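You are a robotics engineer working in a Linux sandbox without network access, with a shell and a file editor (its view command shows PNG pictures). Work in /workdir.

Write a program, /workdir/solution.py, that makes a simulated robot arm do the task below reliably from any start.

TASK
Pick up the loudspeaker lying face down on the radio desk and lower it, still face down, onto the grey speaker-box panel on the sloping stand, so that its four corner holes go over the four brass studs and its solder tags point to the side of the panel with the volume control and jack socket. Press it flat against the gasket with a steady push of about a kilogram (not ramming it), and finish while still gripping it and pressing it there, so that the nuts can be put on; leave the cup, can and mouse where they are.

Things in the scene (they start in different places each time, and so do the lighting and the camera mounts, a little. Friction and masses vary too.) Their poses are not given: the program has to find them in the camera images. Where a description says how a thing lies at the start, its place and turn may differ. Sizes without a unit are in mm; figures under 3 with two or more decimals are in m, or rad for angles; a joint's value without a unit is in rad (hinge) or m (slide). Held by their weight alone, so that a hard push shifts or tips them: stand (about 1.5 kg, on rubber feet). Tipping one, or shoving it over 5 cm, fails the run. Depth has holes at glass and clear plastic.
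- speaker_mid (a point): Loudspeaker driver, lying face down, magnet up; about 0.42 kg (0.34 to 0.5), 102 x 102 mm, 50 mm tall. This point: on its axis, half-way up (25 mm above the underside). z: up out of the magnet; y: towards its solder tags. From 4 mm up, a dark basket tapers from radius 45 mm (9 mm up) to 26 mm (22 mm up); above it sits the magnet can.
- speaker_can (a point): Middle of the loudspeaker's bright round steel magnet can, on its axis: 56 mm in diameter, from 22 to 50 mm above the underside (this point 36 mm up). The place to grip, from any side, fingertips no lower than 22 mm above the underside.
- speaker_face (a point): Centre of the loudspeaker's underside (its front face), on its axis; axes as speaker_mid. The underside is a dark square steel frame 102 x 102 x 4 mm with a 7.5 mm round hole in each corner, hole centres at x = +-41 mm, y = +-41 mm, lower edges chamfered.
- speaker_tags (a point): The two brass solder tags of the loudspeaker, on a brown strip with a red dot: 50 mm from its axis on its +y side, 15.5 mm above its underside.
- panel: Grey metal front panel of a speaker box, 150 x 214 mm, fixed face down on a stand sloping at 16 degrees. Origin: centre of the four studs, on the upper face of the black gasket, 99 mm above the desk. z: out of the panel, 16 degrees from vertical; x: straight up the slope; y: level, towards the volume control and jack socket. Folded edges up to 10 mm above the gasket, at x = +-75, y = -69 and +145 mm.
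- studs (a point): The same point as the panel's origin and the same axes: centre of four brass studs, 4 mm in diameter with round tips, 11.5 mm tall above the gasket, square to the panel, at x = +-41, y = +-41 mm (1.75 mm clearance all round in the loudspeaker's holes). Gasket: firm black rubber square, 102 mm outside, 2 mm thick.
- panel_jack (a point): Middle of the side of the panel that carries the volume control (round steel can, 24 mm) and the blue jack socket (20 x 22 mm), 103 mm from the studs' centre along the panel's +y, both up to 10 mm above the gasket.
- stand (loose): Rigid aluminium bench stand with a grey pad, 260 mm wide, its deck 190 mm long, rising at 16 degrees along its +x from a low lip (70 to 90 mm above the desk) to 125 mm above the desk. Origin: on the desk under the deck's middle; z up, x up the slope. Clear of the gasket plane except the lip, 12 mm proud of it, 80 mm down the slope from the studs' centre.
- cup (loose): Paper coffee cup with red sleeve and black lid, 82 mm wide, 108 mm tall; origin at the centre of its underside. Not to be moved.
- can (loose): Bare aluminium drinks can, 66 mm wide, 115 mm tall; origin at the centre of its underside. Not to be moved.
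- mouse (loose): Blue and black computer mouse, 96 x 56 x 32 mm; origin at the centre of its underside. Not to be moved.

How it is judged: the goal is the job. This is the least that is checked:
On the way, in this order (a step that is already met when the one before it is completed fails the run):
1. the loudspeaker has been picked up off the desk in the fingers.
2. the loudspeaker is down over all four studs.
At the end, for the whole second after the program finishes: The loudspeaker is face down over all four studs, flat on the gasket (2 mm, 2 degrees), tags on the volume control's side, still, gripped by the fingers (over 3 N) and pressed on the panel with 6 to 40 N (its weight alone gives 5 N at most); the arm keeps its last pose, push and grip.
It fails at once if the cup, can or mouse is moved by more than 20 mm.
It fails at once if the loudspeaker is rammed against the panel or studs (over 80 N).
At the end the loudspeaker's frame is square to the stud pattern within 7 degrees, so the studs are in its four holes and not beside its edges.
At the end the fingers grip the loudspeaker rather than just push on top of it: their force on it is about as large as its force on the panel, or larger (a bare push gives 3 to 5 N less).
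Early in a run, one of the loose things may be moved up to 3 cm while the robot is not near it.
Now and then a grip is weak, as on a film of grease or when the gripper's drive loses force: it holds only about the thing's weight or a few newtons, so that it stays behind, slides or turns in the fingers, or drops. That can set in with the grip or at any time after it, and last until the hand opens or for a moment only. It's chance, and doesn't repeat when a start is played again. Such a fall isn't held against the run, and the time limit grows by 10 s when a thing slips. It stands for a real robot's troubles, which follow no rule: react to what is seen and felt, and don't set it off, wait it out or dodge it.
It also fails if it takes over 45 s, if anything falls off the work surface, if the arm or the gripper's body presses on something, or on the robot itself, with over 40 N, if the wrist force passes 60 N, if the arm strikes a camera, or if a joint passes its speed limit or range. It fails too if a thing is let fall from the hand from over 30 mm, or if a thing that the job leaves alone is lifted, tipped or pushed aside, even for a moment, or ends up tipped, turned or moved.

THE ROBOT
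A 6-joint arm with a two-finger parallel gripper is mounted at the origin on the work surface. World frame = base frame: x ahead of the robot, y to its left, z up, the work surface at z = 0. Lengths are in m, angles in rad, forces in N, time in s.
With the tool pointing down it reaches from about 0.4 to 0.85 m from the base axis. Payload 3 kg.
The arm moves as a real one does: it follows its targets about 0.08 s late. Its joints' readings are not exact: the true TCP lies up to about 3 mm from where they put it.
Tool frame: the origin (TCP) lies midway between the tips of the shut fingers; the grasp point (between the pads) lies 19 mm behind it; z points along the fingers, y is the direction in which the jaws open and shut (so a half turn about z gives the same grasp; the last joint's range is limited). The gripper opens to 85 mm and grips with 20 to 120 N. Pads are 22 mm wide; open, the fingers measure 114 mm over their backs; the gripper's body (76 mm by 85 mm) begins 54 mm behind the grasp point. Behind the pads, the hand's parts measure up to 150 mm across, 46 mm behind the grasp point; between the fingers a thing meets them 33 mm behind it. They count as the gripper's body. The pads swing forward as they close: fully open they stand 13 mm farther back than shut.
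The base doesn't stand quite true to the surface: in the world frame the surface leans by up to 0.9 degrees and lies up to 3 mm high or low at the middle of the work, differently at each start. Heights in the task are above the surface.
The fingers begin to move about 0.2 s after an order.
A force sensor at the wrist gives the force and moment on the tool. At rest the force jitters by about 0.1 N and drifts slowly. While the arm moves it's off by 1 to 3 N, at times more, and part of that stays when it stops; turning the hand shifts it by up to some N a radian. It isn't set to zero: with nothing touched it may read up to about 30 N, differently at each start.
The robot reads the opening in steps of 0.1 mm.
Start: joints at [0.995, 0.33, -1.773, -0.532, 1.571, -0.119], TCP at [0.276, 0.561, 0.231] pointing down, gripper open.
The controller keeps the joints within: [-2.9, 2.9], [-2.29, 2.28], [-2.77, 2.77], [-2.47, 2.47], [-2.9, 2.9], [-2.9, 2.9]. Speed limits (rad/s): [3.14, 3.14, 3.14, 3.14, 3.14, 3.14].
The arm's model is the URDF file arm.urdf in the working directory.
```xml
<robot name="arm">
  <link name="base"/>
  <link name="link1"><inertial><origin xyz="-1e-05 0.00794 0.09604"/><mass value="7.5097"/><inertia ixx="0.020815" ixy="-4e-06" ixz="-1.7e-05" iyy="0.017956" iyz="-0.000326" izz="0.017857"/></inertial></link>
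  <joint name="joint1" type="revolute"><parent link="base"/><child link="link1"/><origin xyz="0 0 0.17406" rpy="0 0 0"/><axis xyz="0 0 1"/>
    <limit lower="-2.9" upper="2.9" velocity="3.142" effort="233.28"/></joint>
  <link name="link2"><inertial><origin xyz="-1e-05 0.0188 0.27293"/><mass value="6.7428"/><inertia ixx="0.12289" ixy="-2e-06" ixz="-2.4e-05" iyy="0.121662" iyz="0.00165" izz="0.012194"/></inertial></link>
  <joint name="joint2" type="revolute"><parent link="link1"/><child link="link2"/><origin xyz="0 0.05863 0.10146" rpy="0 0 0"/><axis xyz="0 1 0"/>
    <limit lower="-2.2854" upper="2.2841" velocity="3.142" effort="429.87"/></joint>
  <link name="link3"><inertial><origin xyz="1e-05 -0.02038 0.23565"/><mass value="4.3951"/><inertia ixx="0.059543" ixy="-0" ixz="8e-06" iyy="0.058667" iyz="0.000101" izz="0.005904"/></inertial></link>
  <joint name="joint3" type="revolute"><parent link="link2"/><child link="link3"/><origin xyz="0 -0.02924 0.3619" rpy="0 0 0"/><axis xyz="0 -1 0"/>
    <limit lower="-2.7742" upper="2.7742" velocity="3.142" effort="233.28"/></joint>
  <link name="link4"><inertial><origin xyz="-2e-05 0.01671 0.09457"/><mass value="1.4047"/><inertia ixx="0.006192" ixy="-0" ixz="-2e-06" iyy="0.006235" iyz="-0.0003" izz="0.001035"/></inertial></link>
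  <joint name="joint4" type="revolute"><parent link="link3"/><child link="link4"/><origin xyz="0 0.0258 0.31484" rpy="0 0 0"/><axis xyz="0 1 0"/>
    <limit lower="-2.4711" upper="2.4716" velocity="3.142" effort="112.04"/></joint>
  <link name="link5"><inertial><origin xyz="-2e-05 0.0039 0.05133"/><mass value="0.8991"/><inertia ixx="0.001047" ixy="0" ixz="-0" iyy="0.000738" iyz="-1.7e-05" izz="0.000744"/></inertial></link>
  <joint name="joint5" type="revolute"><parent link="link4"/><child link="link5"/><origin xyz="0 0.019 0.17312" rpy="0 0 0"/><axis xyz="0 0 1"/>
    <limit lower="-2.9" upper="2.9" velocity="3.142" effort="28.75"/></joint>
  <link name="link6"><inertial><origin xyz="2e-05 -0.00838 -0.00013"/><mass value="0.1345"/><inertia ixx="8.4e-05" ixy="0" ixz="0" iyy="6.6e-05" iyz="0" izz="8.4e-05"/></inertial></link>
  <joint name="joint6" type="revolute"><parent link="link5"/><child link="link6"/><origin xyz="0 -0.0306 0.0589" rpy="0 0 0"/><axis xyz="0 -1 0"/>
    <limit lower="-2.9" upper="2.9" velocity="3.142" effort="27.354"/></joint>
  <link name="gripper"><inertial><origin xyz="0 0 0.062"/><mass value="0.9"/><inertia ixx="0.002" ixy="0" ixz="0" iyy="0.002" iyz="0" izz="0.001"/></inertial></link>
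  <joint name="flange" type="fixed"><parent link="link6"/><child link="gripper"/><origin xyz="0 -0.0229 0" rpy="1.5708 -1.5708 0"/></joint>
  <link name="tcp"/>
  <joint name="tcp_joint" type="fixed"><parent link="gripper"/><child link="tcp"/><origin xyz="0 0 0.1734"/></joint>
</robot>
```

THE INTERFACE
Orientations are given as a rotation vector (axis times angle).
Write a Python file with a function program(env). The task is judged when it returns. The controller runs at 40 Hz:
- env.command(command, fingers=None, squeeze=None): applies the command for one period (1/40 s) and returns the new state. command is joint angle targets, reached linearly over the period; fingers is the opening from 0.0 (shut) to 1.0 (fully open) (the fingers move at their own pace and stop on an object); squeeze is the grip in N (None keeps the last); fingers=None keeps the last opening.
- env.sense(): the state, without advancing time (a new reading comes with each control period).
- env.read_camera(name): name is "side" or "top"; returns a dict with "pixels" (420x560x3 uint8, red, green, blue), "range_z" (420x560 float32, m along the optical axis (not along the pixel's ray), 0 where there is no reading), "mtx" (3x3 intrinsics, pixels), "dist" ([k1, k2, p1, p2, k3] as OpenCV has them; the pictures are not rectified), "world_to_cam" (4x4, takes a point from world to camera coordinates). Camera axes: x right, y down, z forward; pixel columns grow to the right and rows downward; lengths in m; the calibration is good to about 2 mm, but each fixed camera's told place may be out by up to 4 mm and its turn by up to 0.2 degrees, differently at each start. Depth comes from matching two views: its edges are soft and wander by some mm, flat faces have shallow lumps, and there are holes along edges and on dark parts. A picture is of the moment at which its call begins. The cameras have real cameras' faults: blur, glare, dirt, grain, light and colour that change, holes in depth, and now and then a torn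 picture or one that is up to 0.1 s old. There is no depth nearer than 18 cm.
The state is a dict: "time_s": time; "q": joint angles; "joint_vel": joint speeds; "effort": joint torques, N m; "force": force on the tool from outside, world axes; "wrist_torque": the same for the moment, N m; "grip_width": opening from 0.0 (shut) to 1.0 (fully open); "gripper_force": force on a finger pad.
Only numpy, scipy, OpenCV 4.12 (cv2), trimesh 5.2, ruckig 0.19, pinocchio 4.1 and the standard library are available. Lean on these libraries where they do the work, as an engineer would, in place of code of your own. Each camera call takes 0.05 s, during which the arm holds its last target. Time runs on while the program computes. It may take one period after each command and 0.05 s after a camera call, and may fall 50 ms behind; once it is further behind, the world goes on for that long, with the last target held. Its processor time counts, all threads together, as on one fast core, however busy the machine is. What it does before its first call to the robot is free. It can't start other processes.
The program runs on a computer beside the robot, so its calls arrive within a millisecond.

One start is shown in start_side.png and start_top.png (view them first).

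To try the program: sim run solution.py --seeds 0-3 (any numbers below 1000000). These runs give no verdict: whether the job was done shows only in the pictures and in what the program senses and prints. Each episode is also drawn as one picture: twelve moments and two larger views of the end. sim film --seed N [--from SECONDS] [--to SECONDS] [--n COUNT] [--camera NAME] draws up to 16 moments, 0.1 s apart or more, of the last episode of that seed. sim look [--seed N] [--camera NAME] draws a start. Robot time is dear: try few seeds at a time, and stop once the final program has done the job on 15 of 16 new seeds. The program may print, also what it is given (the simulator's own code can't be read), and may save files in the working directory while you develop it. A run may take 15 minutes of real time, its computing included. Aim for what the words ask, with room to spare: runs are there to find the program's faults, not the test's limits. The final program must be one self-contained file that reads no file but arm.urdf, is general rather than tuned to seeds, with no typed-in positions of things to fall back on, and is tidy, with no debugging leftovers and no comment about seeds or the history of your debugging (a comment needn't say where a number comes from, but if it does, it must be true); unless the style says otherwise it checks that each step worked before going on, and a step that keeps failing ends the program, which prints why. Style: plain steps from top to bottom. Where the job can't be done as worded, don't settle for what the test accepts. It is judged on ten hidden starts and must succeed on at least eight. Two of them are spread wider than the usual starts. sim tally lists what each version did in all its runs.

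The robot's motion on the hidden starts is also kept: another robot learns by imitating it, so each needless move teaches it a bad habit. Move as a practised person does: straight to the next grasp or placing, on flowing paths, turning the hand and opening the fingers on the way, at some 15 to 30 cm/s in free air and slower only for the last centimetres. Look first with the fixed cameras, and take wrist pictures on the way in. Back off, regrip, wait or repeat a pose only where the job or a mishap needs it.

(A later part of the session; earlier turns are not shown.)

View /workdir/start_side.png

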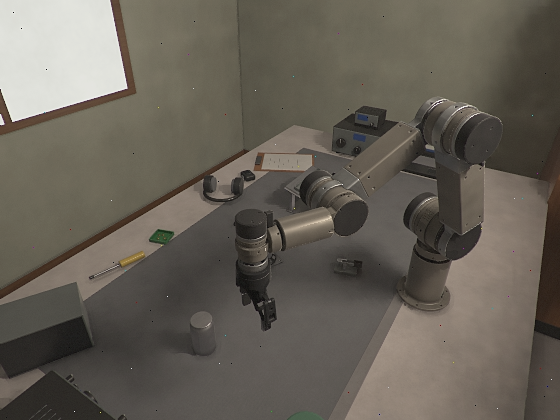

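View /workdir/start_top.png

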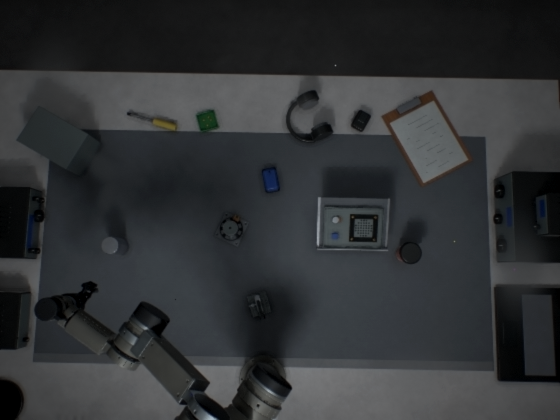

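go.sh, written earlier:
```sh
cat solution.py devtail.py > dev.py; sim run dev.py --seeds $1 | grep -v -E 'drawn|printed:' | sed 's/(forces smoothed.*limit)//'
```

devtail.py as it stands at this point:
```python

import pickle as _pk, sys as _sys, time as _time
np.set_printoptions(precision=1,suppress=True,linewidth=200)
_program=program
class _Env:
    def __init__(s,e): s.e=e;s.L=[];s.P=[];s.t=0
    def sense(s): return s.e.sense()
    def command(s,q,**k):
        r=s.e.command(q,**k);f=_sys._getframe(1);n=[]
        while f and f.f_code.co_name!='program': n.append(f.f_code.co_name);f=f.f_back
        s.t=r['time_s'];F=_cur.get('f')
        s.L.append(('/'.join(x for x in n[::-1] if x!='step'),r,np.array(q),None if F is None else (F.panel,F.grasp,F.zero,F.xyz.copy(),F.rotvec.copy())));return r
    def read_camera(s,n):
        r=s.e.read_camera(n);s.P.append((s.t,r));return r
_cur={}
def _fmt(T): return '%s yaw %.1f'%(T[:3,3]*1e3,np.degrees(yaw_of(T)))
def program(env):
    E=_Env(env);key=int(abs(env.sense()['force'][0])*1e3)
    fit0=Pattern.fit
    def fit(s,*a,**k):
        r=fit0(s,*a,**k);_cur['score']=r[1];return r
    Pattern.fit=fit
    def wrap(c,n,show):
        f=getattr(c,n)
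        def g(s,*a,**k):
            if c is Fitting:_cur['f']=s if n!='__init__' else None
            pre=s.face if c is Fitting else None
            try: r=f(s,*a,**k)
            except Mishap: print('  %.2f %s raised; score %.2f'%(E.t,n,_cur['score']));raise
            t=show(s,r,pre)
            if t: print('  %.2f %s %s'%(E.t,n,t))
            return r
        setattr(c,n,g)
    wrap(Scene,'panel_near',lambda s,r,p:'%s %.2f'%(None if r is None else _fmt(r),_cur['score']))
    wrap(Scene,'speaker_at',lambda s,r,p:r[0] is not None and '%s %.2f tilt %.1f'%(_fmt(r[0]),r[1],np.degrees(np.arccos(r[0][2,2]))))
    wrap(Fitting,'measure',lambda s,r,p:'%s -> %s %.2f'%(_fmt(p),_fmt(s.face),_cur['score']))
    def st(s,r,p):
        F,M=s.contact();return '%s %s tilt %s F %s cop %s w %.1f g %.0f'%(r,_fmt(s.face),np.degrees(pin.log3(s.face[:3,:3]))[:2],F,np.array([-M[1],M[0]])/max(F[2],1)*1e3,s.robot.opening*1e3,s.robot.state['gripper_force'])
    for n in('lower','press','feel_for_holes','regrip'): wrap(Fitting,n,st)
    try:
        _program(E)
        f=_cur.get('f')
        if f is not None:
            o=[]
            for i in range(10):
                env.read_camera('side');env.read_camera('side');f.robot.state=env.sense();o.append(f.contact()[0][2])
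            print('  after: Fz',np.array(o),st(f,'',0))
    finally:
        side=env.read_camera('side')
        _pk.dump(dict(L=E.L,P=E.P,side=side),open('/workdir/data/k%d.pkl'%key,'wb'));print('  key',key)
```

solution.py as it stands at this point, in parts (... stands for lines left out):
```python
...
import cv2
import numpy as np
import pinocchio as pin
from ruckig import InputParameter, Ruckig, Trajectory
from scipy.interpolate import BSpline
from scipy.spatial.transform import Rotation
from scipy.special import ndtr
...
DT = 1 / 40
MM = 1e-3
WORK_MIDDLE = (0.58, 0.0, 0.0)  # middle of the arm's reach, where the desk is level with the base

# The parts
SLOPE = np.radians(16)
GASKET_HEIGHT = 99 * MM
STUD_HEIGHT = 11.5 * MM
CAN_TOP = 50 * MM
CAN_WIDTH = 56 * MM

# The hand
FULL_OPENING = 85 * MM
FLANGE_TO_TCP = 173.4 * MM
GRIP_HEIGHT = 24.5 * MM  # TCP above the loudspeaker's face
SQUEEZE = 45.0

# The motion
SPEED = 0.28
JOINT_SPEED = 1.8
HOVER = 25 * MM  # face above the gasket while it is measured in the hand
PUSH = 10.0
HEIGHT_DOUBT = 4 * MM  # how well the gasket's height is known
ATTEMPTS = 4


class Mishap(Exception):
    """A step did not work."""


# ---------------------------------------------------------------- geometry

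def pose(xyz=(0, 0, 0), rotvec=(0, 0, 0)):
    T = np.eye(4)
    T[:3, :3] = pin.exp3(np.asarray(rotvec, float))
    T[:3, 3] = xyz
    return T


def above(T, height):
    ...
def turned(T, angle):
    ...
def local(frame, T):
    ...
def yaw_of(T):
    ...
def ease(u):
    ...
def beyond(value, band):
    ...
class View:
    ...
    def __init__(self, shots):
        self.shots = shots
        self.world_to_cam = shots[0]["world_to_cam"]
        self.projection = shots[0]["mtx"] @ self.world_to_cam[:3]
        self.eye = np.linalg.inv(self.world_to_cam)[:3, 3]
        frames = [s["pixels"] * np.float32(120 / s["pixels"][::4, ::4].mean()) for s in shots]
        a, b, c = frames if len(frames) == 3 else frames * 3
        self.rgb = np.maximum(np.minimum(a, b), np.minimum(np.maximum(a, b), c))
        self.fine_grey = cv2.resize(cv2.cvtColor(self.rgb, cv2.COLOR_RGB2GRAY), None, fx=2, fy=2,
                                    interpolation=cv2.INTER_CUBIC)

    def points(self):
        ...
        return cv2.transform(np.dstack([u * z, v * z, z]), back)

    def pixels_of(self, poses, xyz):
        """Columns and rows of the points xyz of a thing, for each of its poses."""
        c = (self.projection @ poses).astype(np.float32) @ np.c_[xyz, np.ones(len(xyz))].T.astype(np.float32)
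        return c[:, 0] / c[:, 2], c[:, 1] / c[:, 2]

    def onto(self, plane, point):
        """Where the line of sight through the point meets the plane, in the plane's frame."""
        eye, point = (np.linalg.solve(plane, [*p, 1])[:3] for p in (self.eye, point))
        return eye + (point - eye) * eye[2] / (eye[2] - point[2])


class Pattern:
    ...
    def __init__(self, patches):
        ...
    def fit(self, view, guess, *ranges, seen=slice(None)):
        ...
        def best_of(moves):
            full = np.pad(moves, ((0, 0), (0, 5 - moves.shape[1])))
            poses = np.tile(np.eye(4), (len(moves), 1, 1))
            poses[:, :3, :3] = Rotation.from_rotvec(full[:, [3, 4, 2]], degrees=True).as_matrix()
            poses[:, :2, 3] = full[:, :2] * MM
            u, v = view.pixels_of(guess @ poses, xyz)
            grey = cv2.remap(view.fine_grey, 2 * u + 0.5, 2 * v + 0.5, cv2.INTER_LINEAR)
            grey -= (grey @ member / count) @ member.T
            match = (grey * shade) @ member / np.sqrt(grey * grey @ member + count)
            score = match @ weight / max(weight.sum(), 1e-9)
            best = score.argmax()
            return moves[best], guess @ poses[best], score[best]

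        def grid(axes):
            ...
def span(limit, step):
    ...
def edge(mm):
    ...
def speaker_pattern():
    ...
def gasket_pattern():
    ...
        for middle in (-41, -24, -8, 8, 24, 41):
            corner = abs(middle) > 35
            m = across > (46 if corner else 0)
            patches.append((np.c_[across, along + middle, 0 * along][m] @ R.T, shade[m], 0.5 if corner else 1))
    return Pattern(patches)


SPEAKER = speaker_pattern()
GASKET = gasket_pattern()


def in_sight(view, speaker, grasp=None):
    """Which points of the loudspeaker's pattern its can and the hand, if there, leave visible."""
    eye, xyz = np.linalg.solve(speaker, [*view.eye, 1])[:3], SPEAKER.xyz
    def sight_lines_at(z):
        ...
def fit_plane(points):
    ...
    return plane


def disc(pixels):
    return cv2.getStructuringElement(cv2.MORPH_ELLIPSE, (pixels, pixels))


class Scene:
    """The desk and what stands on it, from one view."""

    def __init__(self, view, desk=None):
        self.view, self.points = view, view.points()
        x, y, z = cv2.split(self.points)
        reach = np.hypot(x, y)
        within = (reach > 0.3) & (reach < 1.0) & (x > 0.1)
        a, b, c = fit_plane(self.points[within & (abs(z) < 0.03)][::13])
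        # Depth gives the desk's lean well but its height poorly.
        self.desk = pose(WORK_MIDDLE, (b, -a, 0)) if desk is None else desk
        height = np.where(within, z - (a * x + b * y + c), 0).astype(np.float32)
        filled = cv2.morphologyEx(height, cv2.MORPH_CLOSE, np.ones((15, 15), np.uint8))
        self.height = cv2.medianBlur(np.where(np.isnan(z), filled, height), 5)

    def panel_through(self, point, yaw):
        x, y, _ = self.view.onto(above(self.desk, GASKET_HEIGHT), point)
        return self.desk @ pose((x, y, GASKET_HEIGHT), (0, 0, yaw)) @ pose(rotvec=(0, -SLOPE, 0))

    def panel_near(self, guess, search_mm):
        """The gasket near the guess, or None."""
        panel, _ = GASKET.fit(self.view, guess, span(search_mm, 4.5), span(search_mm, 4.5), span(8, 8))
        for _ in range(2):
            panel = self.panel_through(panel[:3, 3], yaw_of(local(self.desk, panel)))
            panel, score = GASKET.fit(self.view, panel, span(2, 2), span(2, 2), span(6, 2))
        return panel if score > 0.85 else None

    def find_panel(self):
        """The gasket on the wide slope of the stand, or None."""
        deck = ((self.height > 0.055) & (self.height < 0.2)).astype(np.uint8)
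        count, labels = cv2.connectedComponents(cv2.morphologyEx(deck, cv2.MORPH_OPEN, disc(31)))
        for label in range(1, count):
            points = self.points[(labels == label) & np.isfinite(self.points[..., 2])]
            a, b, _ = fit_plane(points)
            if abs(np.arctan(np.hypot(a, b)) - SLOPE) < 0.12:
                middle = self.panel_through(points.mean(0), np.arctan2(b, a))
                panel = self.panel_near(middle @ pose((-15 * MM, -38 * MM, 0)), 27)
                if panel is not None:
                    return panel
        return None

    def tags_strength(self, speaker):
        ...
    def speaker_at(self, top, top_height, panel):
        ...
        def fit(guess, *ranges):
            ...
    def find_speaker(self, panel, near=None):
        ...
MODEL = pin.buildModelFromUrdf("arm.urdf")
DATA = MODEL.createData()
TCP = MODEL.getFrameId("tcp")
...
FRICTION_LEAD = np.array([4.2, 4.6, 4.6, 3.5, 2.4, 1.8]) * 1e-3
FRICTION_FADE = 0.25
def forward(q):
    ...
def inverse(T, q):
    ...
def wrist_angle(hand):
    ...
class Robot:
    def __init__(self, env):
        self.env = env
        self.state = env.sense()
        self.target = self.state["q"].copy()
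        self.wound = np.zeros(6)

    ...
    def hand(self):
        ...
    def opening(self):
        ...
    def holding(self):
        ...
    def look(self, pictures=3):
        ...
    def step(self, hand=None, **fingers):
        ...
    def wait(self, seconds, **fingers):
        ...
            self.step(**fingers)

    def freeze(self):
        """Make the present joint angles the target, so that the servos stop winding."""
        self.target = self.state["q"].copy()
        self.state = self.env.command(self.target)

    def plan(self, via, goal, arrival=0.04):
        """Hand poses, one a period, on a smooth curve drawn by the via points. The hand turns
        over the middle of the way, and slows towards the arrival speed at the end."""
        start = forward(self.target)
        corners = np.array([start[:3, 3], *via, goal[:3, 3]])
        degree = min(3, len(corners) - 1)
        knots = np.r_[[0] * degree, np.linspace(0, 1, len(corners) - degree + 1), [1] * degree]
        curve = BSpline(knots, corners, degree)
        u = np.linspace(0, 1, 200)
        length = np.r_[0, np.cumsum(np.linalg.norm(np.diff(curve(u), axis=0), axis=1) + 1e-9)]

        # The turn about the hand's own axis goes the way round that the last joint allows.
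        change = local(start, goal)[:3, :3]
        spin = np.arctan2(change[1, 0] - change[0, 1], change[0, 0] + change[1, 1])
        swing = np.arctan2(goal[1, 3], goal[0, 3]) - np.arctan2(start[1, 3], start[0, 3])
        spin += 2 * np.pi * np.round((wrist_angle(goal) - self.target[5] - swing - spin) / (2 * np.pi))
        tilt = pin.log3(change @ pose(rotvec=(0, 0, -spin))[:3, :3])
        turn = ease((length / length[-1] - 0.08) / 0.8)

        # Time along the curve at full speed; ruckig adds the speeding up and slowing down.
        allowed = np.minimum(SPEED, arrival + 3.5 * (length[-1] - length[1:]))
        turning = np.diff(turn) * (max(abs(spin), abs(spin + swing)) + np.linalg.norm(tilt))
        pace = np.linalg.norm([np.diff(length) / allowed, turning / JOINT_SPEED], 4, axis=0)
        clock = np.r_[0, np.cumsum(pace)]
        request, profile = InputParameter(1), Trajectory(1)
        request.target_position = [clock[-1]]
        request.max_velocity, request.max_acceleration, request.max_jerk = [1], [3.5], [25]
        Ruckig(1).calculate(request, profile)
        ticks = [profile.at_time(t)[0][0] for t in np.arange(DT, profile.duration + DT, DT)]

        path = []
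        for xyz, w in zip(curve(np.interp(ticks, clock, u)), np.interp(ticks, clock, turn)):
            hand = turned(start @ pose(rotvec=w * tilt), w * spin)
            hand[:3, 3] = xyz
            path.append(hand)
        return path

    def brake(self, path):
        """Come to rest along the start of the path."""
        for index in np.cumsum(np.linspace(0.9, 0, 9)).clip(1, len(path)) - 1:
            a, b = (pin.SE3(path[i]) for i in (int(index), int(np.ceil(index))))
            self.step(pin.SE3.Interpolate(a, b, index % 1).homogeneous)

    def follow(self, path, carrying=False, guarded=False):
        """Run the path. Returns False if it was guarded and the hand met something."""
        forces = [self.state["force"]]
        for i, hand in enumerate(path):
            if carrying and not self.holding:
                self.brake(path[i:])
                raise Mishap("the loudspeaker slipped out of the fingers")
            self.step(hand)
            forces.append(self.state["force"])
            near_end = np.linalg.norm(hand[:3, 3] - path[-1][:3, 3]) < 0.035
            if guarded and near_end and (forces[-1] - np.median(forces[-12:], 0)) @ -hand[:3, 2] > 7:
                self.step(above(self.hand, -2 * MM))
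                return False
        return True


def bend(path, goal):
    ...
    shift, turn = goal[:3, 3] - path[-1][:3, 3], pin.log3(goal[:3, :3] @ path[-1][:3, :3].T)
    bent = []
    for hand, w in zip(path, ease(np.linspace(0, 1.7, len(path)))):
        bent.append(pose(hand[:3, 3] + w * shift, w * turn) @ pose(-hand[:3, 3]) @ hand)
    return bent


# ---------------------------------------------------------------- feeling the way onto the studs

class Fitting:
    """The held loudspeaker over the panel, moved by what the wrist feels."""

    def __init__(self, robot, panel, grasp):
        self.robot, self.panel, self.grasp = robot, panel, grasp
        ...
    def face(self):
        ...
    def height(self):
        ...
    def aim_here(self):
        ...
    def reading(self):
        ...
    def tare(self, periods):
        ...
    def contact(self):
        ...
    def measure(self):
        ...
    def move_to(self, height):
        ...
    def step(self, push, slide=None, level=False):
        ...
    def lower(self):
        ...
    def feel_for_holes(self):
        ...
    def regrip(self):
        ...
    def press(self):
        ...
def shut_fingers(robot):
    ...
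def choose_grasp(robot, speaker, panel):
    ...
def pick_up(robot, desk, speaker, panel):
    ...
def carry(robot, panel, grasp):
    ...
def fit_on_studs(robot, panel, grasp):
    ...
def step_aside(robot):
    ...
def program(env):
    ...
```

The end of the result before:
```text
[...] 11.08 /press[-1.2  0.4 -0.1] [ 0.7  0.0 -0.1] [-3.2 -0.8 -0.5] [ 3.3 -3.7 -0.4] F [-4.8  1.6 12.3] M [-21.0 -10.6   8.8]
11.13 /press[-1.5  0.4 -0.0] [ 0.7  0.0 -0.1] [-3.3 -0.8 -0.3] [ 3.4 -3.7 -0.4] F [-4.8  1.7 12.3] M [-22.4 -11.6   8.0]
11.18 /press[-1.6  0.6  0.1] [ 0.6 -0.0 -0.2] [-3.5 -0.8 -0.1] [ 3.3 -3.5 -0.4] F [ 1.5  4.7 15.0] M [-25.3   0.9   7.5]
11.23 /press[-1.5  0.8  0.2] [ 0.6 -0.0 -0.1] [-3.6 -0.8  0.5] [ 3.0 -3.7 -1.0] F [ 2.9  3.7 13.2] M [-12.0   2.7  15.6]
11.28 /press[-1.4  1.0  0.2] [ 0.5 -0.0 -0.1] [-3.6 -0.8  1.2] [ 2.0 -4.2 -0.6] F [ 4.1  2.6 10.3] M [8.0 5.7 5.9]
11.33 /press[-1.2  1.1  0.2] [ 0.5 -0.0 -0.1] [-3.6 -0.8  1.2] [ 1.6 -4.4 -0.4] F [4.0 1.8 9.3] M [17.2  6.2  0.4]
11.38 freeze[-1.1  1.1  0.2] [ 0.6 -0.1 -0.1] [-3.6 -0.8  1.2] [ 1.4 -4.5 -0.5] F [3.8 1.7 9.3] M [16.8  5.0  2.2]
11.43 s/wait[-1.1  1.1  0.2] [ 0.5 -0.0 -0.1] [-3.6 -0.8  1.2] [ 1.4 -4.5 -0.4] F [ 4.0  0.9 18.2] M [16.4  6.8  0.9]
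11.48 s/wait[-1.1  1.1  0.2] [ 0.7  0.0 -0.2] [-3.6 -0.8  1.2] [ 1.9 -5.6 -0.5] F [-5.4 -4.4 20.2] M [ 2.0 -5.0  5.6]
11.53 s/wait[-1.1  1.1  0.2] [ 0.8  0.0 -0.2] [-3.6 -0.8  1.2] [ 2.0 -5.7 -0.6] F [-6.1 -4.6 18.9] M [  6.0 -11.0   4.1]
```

```bash
cd /workdir; cp solution.py v1.py; python - <<'E'
s=open('solution.py').read()
def rep(a,b):
    global s
    assert s.count(a)==1,(s.count(a),a);s=s.replace(a,b)
rep("HEIGHT_DOUBT = 4 * MM  # how well the gasket's height is known\n","")
rep('''    """A step did not work."""
''','''    """A step did not work."""


class WeakGrip(Exception):
    """The fingers do not hold the can firmly enough to press with it."""
''')
rep('''        self.world_to_cam = shots[0]["world_to_cam"]
        self.projection = shots[0]["mtx"] @ self.world_to_cam[:3]
        self.eye = np.linalg.inv(self.world_to_cam)[:3, 3]
''','''        self.projection = shots[0]["mtx"] @ shots[0]["world_to_cam"][:3]
        self.eye = np.linalg.inv(shots[0]["world_to_cam"])[:3, 3]
''')
rep('''    def onto(self, plane''','''    def greys_of(self, poses, xyz):
        u, v = self.pixels_of(poses, xyz)
        return cv2.remap(self.fine_grey, 2 * u + 0.5, 2 * v + 0.5, cv2.INTER_LINEAR)

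    def onto(self, plane''')
rep('''            u, v = view.pixels_of(guess @ poses, xyz)
            grey = cv2.remap(view.fine_grey, 2 * u + 0.5, 2 * v + 0.5, cv2.INTER_LINEAR)
''','''            grey = view.greys_of(guess @ poses, xyz)
''')
rep('''SPEAKER = speaker_pattern()''','''def surround_pattern(view, panel):
    """How the panel and the stand look where the hand will not hide them."""
    x, y = (a.ravel() for a in np.meshgrid(span(15, 3), span(15, 3)))
    places = [(i, j) for i in (80, 108) for j in range(-90, 180, 28)]
    places += [(i, j) for i in (15, 45) for j in (100, 130, 160)]
    squares = [np.c_[x + i, y + j, 0 * x] for i, j in places]
    patches = [(xyz, view.greys_of(panel[None], xyz * MM)[0], 1) for xyz in squares]
    return Pattern(sorted(patches, key=lambda patch: patch[1].std())[-18:])


SPEAKER = speaker_pattern()''')
a=s.index("    def panel_through");b=s.index("    def find_panel")
s=s[:a]+s[b:]
rep('''class Scene:
''','''def panel_through(view, desk, point, yaw):
    """The pose of a panel whose centre is seen in the point's direction."""
    x, y, _ = view.onto(above(desk, GASKET_HEIGHT), point)
    return desk @ pose((x, y, GASKET_HEIGHT), (0, 0, yaw)) @ pose(rotvec=(0, -SLOPE, 0))


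def panel_near(view, desk, guess, pattern=GASKET, least_score=0.85):
    """The panel within some 4 cm of the guess, or None."""
    panel, _ = pattern.fit(view, guess, span(36, 4), span(36, 4), span(7, 7))
    for _ in range(2):
        panel = panel_through(view, desk, panel[:3, 3], yaw_of(local(desk, panel)))
        panel, score = pattern.fit(view, panel, span(2, 2), span(2, 2), span(4, 2))
    return panel if score > least_score else None


def if_moved(old, new, least):
    """The new pose if there is one and it really differs, else the old."""
    moved = new is not None and np.linalg.norm(new[:3, 3] - old[:3, 3]) > least
    return new if moved else old


class Scene:
''')
rep("middle = self.panel_through(points","middle = panel_through(self.view, self.desk, points")
rep("self.panel_near(middle @ pose((-15 * MM, -38 * MM, 0)), 27)","panel_near(self.view, self.desk, middle @ pose((-15 * MM, -38 * MM, 0)))")
rep('''        self.target = self.state["q"].copy()
        self.state = self.env.command(self.target)
''','''        for _ in range(6):
            self.target = self.state["q"].copy()
            self.step()
        self.state = self.env.command(self.target)
''')
rep('''"""Make the present joint angles the target, so that the servos stop winding."""''','''"""Let the joints come to rest, and make their angles the target so that the servos stop winding."""''')
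rep("def plan(self, via, goal, arrival=0.04):","def plan(self, via, goal, slow_for=0.0):")
rep("over the middle of the way, and slows towards the arrival speed at the end.","over the middle of the way and slows towards the end, creeping for the last slow_for metres.")
rep("np.minimum(SPEED, arrival + 3.5 * (length[-1] - length[1:]))","np.clip(CREEP + 5 * (length[-1] - slow_for - length[1:]), CREEP, SPEED)")
rep("JOINT_SPEED = 1.8\n","CREEP = 0.035\nJOINT_SPEED = 1.8\n")
a=s.index("    def follow(");b=s.index("def bend")
s=s[:a]+'''    def follow(self, path, carrying=False):
        """Run the path. Returns False, having backed off a little, if the hand meets something
        on its way down."""
        forces = [self.state["force"]]
        for i, hand in enumerate(path):
            if carrying and not self.holding:
                self.brake(path[i:])
                raise Mishap("the loudspeaker slipped out of the fingers")
            descent = (hand[:3, 3] - self.hand[:3, 3]) @ hand[:3, 2]
            self.step(hand)
            forces.append(self.state["force"])
            pushed_back = (np.median(forces[-12:], 0) - forces[-1]) @ hand[:3, 2]
            if descent > MM and pushed_back > 4 + descent / (3 * MM):  # more noise at speed
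                self.step(above(self.hand, -3 * MM))
                self.wait(0.3)
                return False
        return True


'''+s[b:]
a=s.index("# ---------------------------------------------------------------- feeling")
s=s[:a]+'''def shut_fingers(robot, path=()):
    """Close gently on the can while the hand finishes its path, then squeeze."""
    path = iter(path)
    for _ in range(2):
        for opening in np.arange(robot.opening, CAN_WIDTH - 6 * MM, -80 * MM * DT):
            robot.step(next(path, None), fingers=opening / FULL_OPENING, squeeze=SQUEEZE)
        for _ in range(round(0.6 / DT)):
            robot.step(next(path, None), fingers=0.0)
            if robot.state["gripper_force"] > 0.8 * SQUEEZE:
                break
        if not robot.holding:
            raise Mishap("the fingers missed the magnet can")
        if robot.state["gripper_force"] > 0.5 * SQUEEZE:
            return
        print("The squeeze is weak; closing again.")
        robot.wait(0.45, fingers=1.0)
    raise Mishap("the fingers do not squeeze")


# ---------------------------------------------------------------- onto the studs

class Fitting:
    """The held loudspeaker over the panel. Its face is aimed at xyz and rotvec in the panel's frame."""

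    def __init__(self, robot, panel, grasp):
        self.robot, self.panel, self.grasp = robot, panel, grasp
        self.zero = np.zeros(6)
        self.free_height = self.height  # where the face last hung free
        self.aim_here()

    @property
    def face(self):
        return local(self.panel, self.robot.hand @ np.linalg.inv(self.grasp))

    @property
    def height(self):
        return self.face[2, 3]

    @property
    def over_studs(self):
        return self.free_height < STUD_HEIGHT / 2

    def aim_here(self):
        aim = local(self.panel, forward(self.robot.target) @ np.linalg.inv(self.grasp))
        self.xyz, self.rotvec = aim[:3, 3], pin.log3(aim[:3, :3])

    def rests_at(self, height):
        """Correct the grasp by the known height of what the face rests on."""
        self.grasp = pose((0, 0, self.height - height)) @ self.grasp
        self.free_height = height
        self.aim_here()

    def measure(self, view):
        """Correct the grasp by where the camera sees the loudspeaker."""
        expected = self.panel @ self.face
        seen = in_sight(view, expected, self.grasp)
        found, score = SPEAKER.fit(view, expected, span(24, 3), span(18, 3), span(18, 6), seen=seen)
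        if score < 0.62:
            raise Mishap("the loudspeaker cannot be made out in the hand")
        self.grasp = local(found, self.robot.hand)
        self.aim_here()

    def reading(self):
        return np.r_[self.robot.state["force"], self.robot.state["wrist_torque"]]

    def tare(self):
        readings = []
        for _ in range(4):
            self.robot.step()
            readings.append(self.reading())
        self.zero = np.median(readings, 0)

    def contact(self):
        """Force and moment from the panel about the face's centre, in the panel's axes."""
        force, moment = (self.reading() - self.zero).reshape(2, 3) @ self.panel[:3, :3]
        return force, moment + np.cross(self.grasp[:3, 3] + (0, 0, FLANGE_TO_TCP), force)

    def step(self):
        if not self.robot.holding:
            raise Mishap("the loudspeaker slipped out of the fingers")
        self.robot.step(self.panel @ pose(self.xyz, self.rotvec) @ self.grasp)

    def sink(self, speed, push):
        """One period of going down at the speed, or of easing towards the push once in contact."""
        pressure = self.contact()[0][2]
        if pressure < 2:
            self.free_height = self.height
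            self.xyz[2] -= speed * DT
        else:
            self.xyz[2] -= np.clip(0.35 * (push - pressure), -5, 3) * MM * DT
            self.xyz[2] = np.clip(self.xyz[2], self.height - 0.7 * MM, self.height + 1.5 * MM)
        self.step()

    def line_up(self):
        """Glide to just above the studs' tips, square to them."""
        xy, rotvec = self.xyz[:2].copy(), self.rotvec.copy()
        seconds = max(0.6, np.linalg.norm(xy) / 0.025, np.linalg.norm(rotvec) / 0.3)
        speed = (self.xyz[2] - STUD_HEIGHT - 4.5 * MM) / seconds
        for left in 1 - ease(np.arange(DT, seconds + DT, DT) / seconds):
            self.xyz[:2], self.rotvec = left * xy, left * rotvec
            self.sink(speed, PUSH / 2)

    def lower(self):
        """Go down, yielding sideways to the studs, until something bears the loudspeaker."""
        borne = []
        for _ in range(round(7 / DT)):
            self.sink(np.interp(self.xyz[2], [1.5 * MM, 5.5 * MM], [5 * MM, 12 * MM]), PUSH)
            force, moment = self.contact()
            if self.over_studs and force[2] > 3:
                return
            self.xyz[:2] += np.clip(1.2 * beyond(force[:2], 0.8), -6, 6) * MM * DT
            self.xyz[:2] = self.face[:2, 3] + np.clip(self.xyz[:2] - self.face[:2, 3], -1.2 * MM, 1.2 * MM)
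            self.rotvec[2] += np.clip(0.2 * beyond(moment[2], 0.05), -0.04, 0.04) * DT
            if self.height < self.free_height - 5 * MM:
                break
            borne = borne + [self.height] if force[2] > 2 else []
            if len(borne) > 28 and borne[-29] - borne[-1] < 0.4 * MM:
                return
        raise WeakGrip

    def hop_to(self, xy):
        """Lift off the studs' tips and shift. Returns False if studs in the holes stop the shift."""
        start, rotvec, resting = self.xyz.copy(), self.rotvec.copy(), self.height
        for u in ease(np.linspace(0, 1, 16)):
            self.xyz[2] = start[2] + u * (resting + 2.5 * MM - start[2])
            self.step()
        before = self.contact()[0]
        for u in ease(np.linspace(0, 1, 10 + round(np.linalg.norm(xy - start[:2]) / (0.4 * MM)))):
            self.xyz[:2], self.rotvec = start[:2] + u * (xy - start[:2]), (1 - u) * rotvec
            self.step()
            sideways = (self.contact()[0] - before)[:2]
            if np.linalg.norm(sideways) > 4:
                self.xyz[:2] = self.face[:2, 3] + 1.2 * MM * sideways / np.linalg.norm(sideways)
                return False
        return True

    def find_holes(self):
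        """Stopped short of the gasket: the face is on the studs' tips, or it is down and has slid in
        the fingers. Try where the camera now puts the holes, then round that place."""
        self.rests_at(STUD_HEIGHT)
        self.measure(self.robot.look())
        ring = [4.5 * MM * np.array([np.cos(a), np.sin(a)]) for a in np.arange(6) * np.pi / 3]
        for xy in [np.zeros(2), *ring]:
            shifted = self.hop_to(xy)
            self.lower()
            if not shifted:
                self.rests_at(0.0)
                self.measure(self.robot.look())
                if np.linalg.norm(self.face[:2, 3]) > 6 * MM:
                    raise Mishap("the loudspeaker has caught beside the studs")
            if self.over_studs:
                return
        raise Mishap("the holes did not find the studs")

    def rock_flat(self):
        """While the push bears on one edge of the gasket, turn about that edge."""
        for t in np.arange(0, 4, DT):
            force, moment = self.contact()
            bearing = np.array([-moment[1], moment[0], 0]) / max(force[2], 1)
            if force[2] > 4:
                if abs(bearing).max() < (40 if t == 0 else 33) * MM:
                    self.free_height = self.height
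                    return
                turn = np.r_[beyond(moment[:2], 0.02 * force[2]), 0]
                turn *= min(0.02 + 0.05 * t, 0.08) * DT / np.linalg.norm(turn)
                self.rotvec += turn
                self.xyz += np.cross(bearing.clip(-51 * MM, 51 * MM), turn)
            self.sink(4 * MM, 0.8 * PUSH)
        raise WeakGrip

    def press(self):
        """Press the face flat on the gasket, stop, and see that the push holds."""
        for _ in range(4):
            self.push_to(0.75 * PUSH)
            self.rock_flat()
            self.push_to(0.95 * PUSH)
            self.robot.freeze()
            self.aim_here()
            first = self.contact()[0][2]
            for _ in range(8):
                self.robot.state = self.robot.env.command(self.robot.target)
            pressure = self.contact()[0][2]
            if self.robot.state["gripper_force"] < 0.5 * SQUEEZE:
                break
            if 0.85 * PUSH < pressure < 1.5 * PUSH and pressure > first - 0.7:
                return pressure
        raise WeakGrip

    def push_to(self, least):
        for _ in range(round(3 / DT)):
            if least < self.contact()[0][2] < 1.4 * PUSH:
                return
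            if self.height < self.free_height - 3 * MM:
                break
            self.sink(4 * MM, 1.2 * PUSH)
        raise WeakGrip

    def regrip(self):
        """Let the loudspeaker settle where it is, and take hold of it afresh."""
        robot, down = self.robot, self.over_studs
        robot.wait(0.45, fingers=0.9)
        self.grasp[2, 3] = GRIP_HEIGHT
        height = 1 * MM if down else STUD_HEIGHT / 2  # in doubt, a grip that suits both heights
        face = pose((*self.face[:2, 3], height), (0, 0, yaw_of(self.face)))
        robot.follow(robot.plan([], self.panel @ face @ self.grasp))
        self.tare()
        self.zero[2] -= SPEAKER_WEIGHT
        shut_fingers(robot)
        self.rests_at(0.0 if down else STUD_HEIGHT)


# ---------------------------------------------------------------- the steps

def choose_grasp(robot, scene, speaker, panel):
    """The hand's pose in the loudspeaker's frame: clear of things nearby, with little turning of the
    last joint, and with the jaws ending up level so that the camera sees the loudspeaker's upper half."""
    points = (scene.points[scene.height > 0.025] - speaker[:3, 3]) @ speaker[:3, :3]
    distance = np.linalg.norm(points[:, :2], axis=1)
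    points = points[(distance > 0.05) & (distance < 0.1) & (points[:, 2] > 0.032) & (points[:, 2] < 0.15)]
    options = []
    for angle in np.radians(np.arange(0, 360, 10)):
        grasp = pose((0, 0, GRIP_HEIGHT), (0, 0, angle)) @ pose(rotvec=(np.pi, 0, 0))
        x, y = abs(points @ grasp[:3, :2]).T
        crowded = ((x < 0.03) & (y < np.where(points[:, 2] > 0.06, 0.082, 0.064))).sum() > 3
        pick, place = wrist_angle(speaker @ grasp), wrist_angle(panel @ grasp)
        turning = 0.5 * abs(pick - robot.target[5]) + abs(place - pick)
        cost = turning + 8 * abs(np.sin(angle)) + 30 * crowded + 100 * (max(abs(pick), abs(place)) > 2.7)
        options.append((cost, grasp))
    return min(options, key=lambda option: option[0])[1]


def hides(hand, view, speaker):
    """Whether the fingers or the wrist come between the camera and the loudspeaker."""
    for behind, radius in ((0.07, 0.075), (0.28, 0.05)):
        if np.linalg.norm(view.onto(above(hand, -behind), speaker[:3, 3])) < radius + 0.04:
            return True
    return False


def grip_speaker(robot, scene, speaker, panel):
    """Reach for the can and grip it. It may be moved meanwhile, so take the last look there is."""
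    grasp = choose_grasp(robot, scene, speaker, panel)
    clear = max(0.19 - speaker[2, 3], 0.09)
    via = [(above(speaker, height) @ grasp)[:3, 3] for height in (clear, 0.55 * clear)]
    path = robot.plan(via, speaker @ grasp, slow_for=14 * MM)
    last_look = max((i for i, hand in enumerate(path) if not hides(hand, scene.view, speaker)), default=0)
    if not robot.follow(path[:last_look]):
        raise Mishap("the hand met something on its way")
    if last_look > 12:
        now = Scene(robot.look(1), scene.desk).find_speaker(panel, near=speaker)
        speaker = if_moved(speaker, now, 3 * MM)
    path = bend(path[last_look:], speaker @ grasp)
    if not robot.follow(path[:-7]):
        raise Mishap("the fingers met something on the way down")
    shut_fingers(robot, path[-7:])
    return grasp


def carry(robot, panel, grasp):
    """Lift the loudspeaker clear of the things on the desk and bring it above the studs."""
    here = robot.hand[:3, 3]
    rise = 0.205 - here[2]
    via = [here + (0, 0, 0.6 * rise), here + (0, 0, rise)] if rise > 0.01 else []
    via += [(above(panel, height) @ grasp)[:3, 3] for height in (0.095, 0.06)]
    robot.follow(robot.plan(via, above(panel, HOVER) @ grasp), carrying=True)
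    if np.linalg.norm(local(panel, robot.hand)[:2, 3] - grasp[:2, 3]) > 15 * MM:
        raise Mishap("the loudspeaker met something on its way")


def seat(fitting):
    """Lower the loudspeaker over the studs and press it on the gasket. Returns the push."""
    for _ in range(3):
        try:
            fitting.lower()
            if not fitting.over_studs:
                print("Stopped short of the gasket; feeling for the holes.")
                fitting.find_holes()
            return fitting.press()
        except WeakGrip:
            print("The can slides in the fingers; taking hold afresh.")
            fitting.regrip()
    raise Mishap("the push does not hold")


def step_aside(robot):
    """Rise and swing out of the camera's way, opening the fingers unless they hold the loudspeaker."""
    if not (robot.holding and robot.state["gripper_force"] > 1):
        robot.step(fingers=1.0)
    hand = robot.hand
    goal = pose((*hand[:2, 3], 0.22), (0, 0, yaw_of(hand))) @ pose(rotvec=(0, np.pi, 0))
    via = [above(hand, -0.06)[:3, 3], goal[:3, 3]] if hand[2, 3] < 0.17 else []
    goal = pose(rotvec=(0, 0, np.copysign(0.33, hand[1, 3]))) @ goal
    robot.follow(robot.plan(via, goal))


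def program(env):
    robot = Robot(env)
    desk = panel = surround = grasp = None
    for attempt in range(ATTEMPTS):
        try:
            if attempt and panel is not None:
                step_aside(robot)

            # 1. Find the panel.
            scene = Scene(robot.look(), desk)
            desk, found = scene.desk, scene.find_panel()
            if found is not None:
                panel, surround = found, surround_pattern(scene.view, found)
            elif panel is None:
                raise Mishap("the panel is not to be seen")

            # 2. Find the loudspeaker and grip it.
            if not robot.holding:
                speaker = scene.find_speaker(panel)
                if speaker is None:
                    raise Mishap("no loudspeaker is to be seen lying face down")
                grasp = grip_speaker(robot, scene, speaker, panel)
                panel = if_moved(panel, panel_near(robot.look(1), desk, panel), 1 * MM)

            # 3. Carry it above the studs.
            carry(robot, panel, grasp)

            # 4. See exactly where the panel and the held loudspeaker are, and line them up.
            robot.wait(0.05)
            view = robot.look()
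            panel = if_moved(panel, panel_near(view, desk, panel, surround, 0.6), 3 * MM)
            fitting = Fitting(robot, panel, grasp)
            fitting.measure(view)
            fitting.tare()
            fitting.line_up()

            # 5. Lower it over the studs and press.
            push = seat(fitting)
            print(f"Done: the loudspeaker is held on the gasket with {push:.1f} N.")
            return
        except Mishap as mishap:
            print(f"Mishap: {mishap}.")
    print(f"Giving up after {ATTEMPTS} attempts.")
'''
rep("CAN_WIDTH = 56 * MM\n","CAN_WIDTH = 56 * MM\nSPEAKER_WEIGHT = 4.1\n")
open('solution.py','w').write(s)
t=open('devtail.py').read()
t=t.replace("""    wrap(Scene,'panel_near',lambda s,r,p:'%s %.2f'%(None if r is None else _fmt(r),_cur['score']))
""","""    global panel_near
    pn=panel_near
    def panel_near(*a):
        r=pn(*a);print('  %.2f panel %s %.2f'%(E.t,None if r is None else _fmt(r),_cur['score']));return r
""").replace("'feel_for_holes'","'hop_to','rock_flat'").replace("except Mishap:","except (Mishap,WeakGrip):").replace("    try:\n        _program","    if '_inject' in globals(): _inject(E)\n    try:\n        _program")
open('devtail.py','w').write(t)
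E
cat > t4.py <<'E'
from solution import *
import pickle,glob,time
np.set_printoptions(precision=1,suppress=True,linewidth=200)
for f in sorted(glob.glob('data/k*.pkl')):
    P=pickle.load(open(f,'rb'))['P']
    s=Scene(View([p for _,p in P[:3]]));p=s.find_panel();sp=surround_pattern(s.view,p)
    t0=time.time();v=View([p for _,p in P[5:8]]);r=panel_near(v,s.desk,p,sp,0);print(f,(r-p)[:3,3]*1e3,np.degrees(yaw_of(local(p,r))).round(1),sp.fit(v,r,(0,),(0,),(0,))[1],time.time()-t0)
E
OMP_NUM_THREADS=1 python t4.py; sh go.sh 5-8
```

```text
data/k19668.pkl [-0.4 -0.1  0. ] -0.2 0.7402091870705286 0.06575322151184082
data/k2549.pkl [ 0. -0.  0.] -0.0 0.9956191579500834 0.06812882423400879
data/k648.pkl [10.7 25.9  0.3] 0.2 0.44933317891425556 0.057962894439697266
data/k7925.pkl [1.1 0.5 0. ] 0.2 0.6835529746280776 0.06157493591308594
data/k8696.pkl [ 1.6  1.1 -0. ] -0.9 0.6634877928429179 0.059613943099975586
seed 5: ran (13.4 s, 0.15 s of it while the program computed)
  peaks : {'wrist_N': 16.87, 'joint_speed': 0.28}
      0.00 panel [ 436.6 -199.7   96.5] yaw -6.9 0.97
      0.00 speaker_at [552.7 322.4   4.2] yaw 76.8 0.81 tilt 0.7
      1.50 speaker_at [552.2 322.6   4.2] yaw 77.3 0.74 tilt 0.7
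      3.58 panel [ 436.6 -199.5   96.5] yaw -6.6 0.97
      6.90 panel [ 436.2 -200.2   96.5] yaw -6.8 0.86
      6.90 measure [-1.2 -0.2 24.9] yaw -0.0 -> [-2.  -0.1 24.9] yaw -0.0 0.88
      9.43 lower None [0.1 0.2 0.3] yaw 0.1 tilt [ 0. -0.] F [-0.2 -0.4  3.1] cop [-2.9 17.6] w 54.4 g 49
      9.90 rock_flat None [ 0.7  0.  -0.1] yaw 0.1 tilt [ 0.2 -0. ] F [-0.7 -6.3 16.8] cop [ 0.3 31.1] w 54.4 g 50
      10.68 rock_flat None [ 1.4  0.2 -0.3] yaw 0.1 tilt [ 0.3 -0. ] F [-4.4  1.6 12.4] cop [ 4.6 31.2] w 54.4 g 50
      11.05 press 12.422521429409827 [ 1.4  0.2 -0.3] yaw 0.1 tilt [ 0.3 -0. ] F [-4.3  1.6 12.4] cop [ 3.3 30.4] w 54.4 g 50
    Done: the loudspeaker is held on the gasket with 12.4 N.
      after: Fz [12.3 12.4 12.4 12.4 12.3 12.3 12.4 12.4 12.3 12.4]  [ 1.4  0.2 -0.3] yaw 0.1 tilt [ 0.3 -0. ] F [-4.4  1.6 12.4] cop [ 4.7 27.9] w 54.4 g 50
      key 3915
seed 6: ran (33.83 s, 0.18 s of it while the program computed)
  peaks : {'wrist_N': 16.71, 'joint_speed': 0.45}
      0.00 panel [563.6 247.3  99. ] yaw -3.4 0.99
      0.00 speaker_at [ 613.9 -178.4   -0.3] yaw -88.9 0.81 tilt 0.6
      3.01 speaker_at [ 613.8 -178.5   -0.3] yaw -88.9 0.79 tilt 0.6
      5.18 panel [563.8 247.2  99. ] yaw -3.4 0.98
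      8.21 panel [563.5 247.3  99. ] yaw -3.4 0.86
      8.21 measure [ 0.2 -0.8 25. ] yaw -0.0 -> [-6.4 -6.  25. ] yaw 0.1 0.90
      10.48 lower None [ 0.1 -0.2  1.9] yaw 0.0 tilt [-0. -0.] F [-1.6 -0.6  3.1] cop [37.5 28.3] w 54.4 g 49
      11.08 rock_flat None [1.1 0.4 1.6] yaw -0.0 tilt [ 0.3 -0.3] F [2.4 1.3 5.3] cop [  9.6 -27.7] w 54.4 g 49
      14.08 press raised; score 0.90
    The can slides in the fingers; taking hold afresh.
      15.46 regrip None [ 0.9 -0.   0. ] yaw -0.0 tilt [ 0. -0.] F [-5.2 -3.4 18.3] cop [-5.  31.2] w 54.6 g 44
      15.48 lower None [ 0.9 -0.   0. ] yaw -0.0 tilt [ 0. -0.] F [-5.3 -3.8 18.7] cop [-3.9 32.8] w 54.6 g 45
      16.31 rock_flat None [1.1 0.6 0.2] yaw -0.0 tilt [ 0.2 -0.1] F [-0.9 -3.   5.5] cop [-32.8  -2.6] w 54.6 g 49
      19.31 press raised; score 0.90
    The can slides in the fingers; taking hold afresh.
      20.76 regrip None [0.7 0.8 0. ] yaw 0.0 tilt [-0.1 -0.1] F [-2.2 -4.2  4.9] cop [-11.8  19.3] w 54.6 g 47
      20.78 lower None [0.7 0.7 0. ] yaw 0.0 tilt [-0.1 -0.1] F [-2.1 -3.2  4.5] cop [-21.5  45.7] w 54.6 g 47
      21.03 rock_flat None [ 0.7  0.8 -0. ] yaw 0.0 tilt [-0.1 -0.1] F [-4.3 -5.1  9.3] cop [ 3.3 35.9] w 54.6 g 48
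      24.03 press raised; score 0.90
    The can slides in the fingers; taking hold afresh.
      25.43 regrip None [1.4 1.2 0. ] yaw 0.0 tilt [-0.  -0.1] F [-3.6 -7.5 21.2] cop [-4.1 -5.6] w 54.7 g 44
    Mishap: the push does not hold.
      27.08 panel [564.7 248.3  99. ] yaw -3.4 0.98
      28.81 panel [564.5 248.6  99. ] yaw -3.3 0.89
      28.81 measure [-0.1  0.3 25.4] yaw 0.0 -> [-6.5 -4.2 25.4] yaw 0.0 0.94
      31.06 lower None [-0.1  0.2  1.8] yaw 0.0 tilt [ 0. -0.] F [-2.9 -1.1  6.5] cop [ 11.6 -34.8] w 54.4 g 49
      31.11 rock_flat None [0.1 0.2 1.7] yaw 0.0 tilt [ 0. -0.] F [-4.7 -2.  10.2] cop [ 10. -24.] w 54.4 g 49
      31.48 press 10.210716276312297 [0.1 0.2 1.7] yaw 0.0 tilt [ 0.  -0.1] F [-4.2 -1.9 10.2] cop [  8.3 -26.5] w 54.4 g 50
    Done: the loudspeaker is held on the gasket with 10.2 N.
      after: Fz [10.2 10.1 10.2 10.3 10.2 10.2 10.2 10.1 10.2 10.1]  [0.1 0.2 1.8] yaw -0.0 tilt [ 0.  -0.1] F [-4.3 -1.9 10.1] cop [ 10.3 -27.1] w 54.4 g 50
      key 8857
seed 7: ran (12.84 s, 0.12 s of it while the program computed)
  peaks : {'wrist_N': 16.9, 'joint_speed': 0.33}
      0.00 panel [ 570.  -218.2   96.4] yaw -7.7 0.98
      0.00 speaker_at [598.6 331.    4. ] yaw 102.1 0.83 tilt 0.8
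      1.59 speaker_at [598.5 330.9   3.9] yaw 102.1 0.82 tilt 0.8
      3.67 panel [ 592.8 -210.2   96.7] yaw -7.9 0.98
      7.07 panel [ 592.5 -210.4   96.7] yaw -6.8 0.74
      7.07 measure [-0.2 -0.2 25.2] yaw 0.1 -> [ 1.4 -3.5 25.2] yaw 0.7 0.90
      9.62 lower None [0.1 0.1 0.3] yaw 0.0 tilt [ 0. -0.] F [-1.2  1.4  4.4] cop [-2.1 44.1] w 54.4 g 49
      10.09 rock_flat None [1.  0.8 0.1] yaw 0.0 tilt [ 0.2 -0.2] F [-5.7  0.1 15.8] cop [1.  2.5] w 54.4 g 50
      10.49 press 9.94870220478468 [1.  0.8 0.1] yaw 0.0 tilt [ 0.2 -0.2] F [-4.6 -0.5  9.9] cop [ 2.1 -2.9] w 54.4 g 49
    Done: the loudspeaker is held on the gasket with 9.9 N.
      after: Fz [10.  10.  10.  10.  10.  10.  10.   9.9 10.  10. ]  [1.1 0.8 0.1] yaw 0.0 tilt [ 0.2 -0.2] F [-4.6 -0.4 10. ] cop [-0.3 -3.6] w 54.4 g 49
      key 4696
seed 8: ran (13.14 s, 0.42 s of it while the program computed)
  peaks : {'wrist_N': 15.69, 'joint_speed': 0.24}
      0.00 panel [606.6 131.4  98.7] yaw 8.2 0.98
      0.00 speaker_at [ 920.8 -211.1   23.4] yaw -32.1 0.38 tilt 9.2
      0.00 speaker_at [ 596.1 -185.9    0.1] yaw -35.0 0.82 tilt 0.4
      0.00 speaker_at [140.7 884.2  41.2] yaw 150.1 0.38 tilt 19.5
      3.17 speaker_at [ 613.2 -181.3   -0. ] yaw -34.9 0.82 tilt 0.4
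      5.37 panel [606.7 132.   98.7] yaw 8.2 0.93
      7.92 panel None 0.55
      7.92 measure [-0.  -0.5 25.2] yaw 0.0 -> [-0.7 -3.4 25.2] yaw 0.1 0.89
      10.34 lower None [-0.  -0.1  0.8] yaw -0.0 tilt [-0. -0.] F [-2.   0.4  3.7] cop [ 20.4 -26.1] w 54.4 g 49
      10.39 rock_flat None [ 0.1 -0.1  0.8] yaw -0.0 tilt [-0. -0.] F [-4.8  0.5  8.3] cop [ 12.2 -13. ] w 54.4 g 49
      10.79 press 12.690480980931833 [ 0.2 -0.1  0.8] yaw -0.0 tilt [-0.  -0.1] F [-6.5  0.2 12.7] cop [ 9.  -3.1] w 54.4 g 49
    Done: the loudspeaker is held on the gasket with 12.7 N.
      after: Fz [12.5 12.6 12.7 12.7 12.6 12.6 12.6 12.6 12.6 12.6]  [ 0.2 -0.1  0.8] yaw -0.0 tilt [-0.  -0.1] F [-6.5  0.2 12.6] cop [11.6 -2.6] w 54.4 g 49
      key 313
4 run
```

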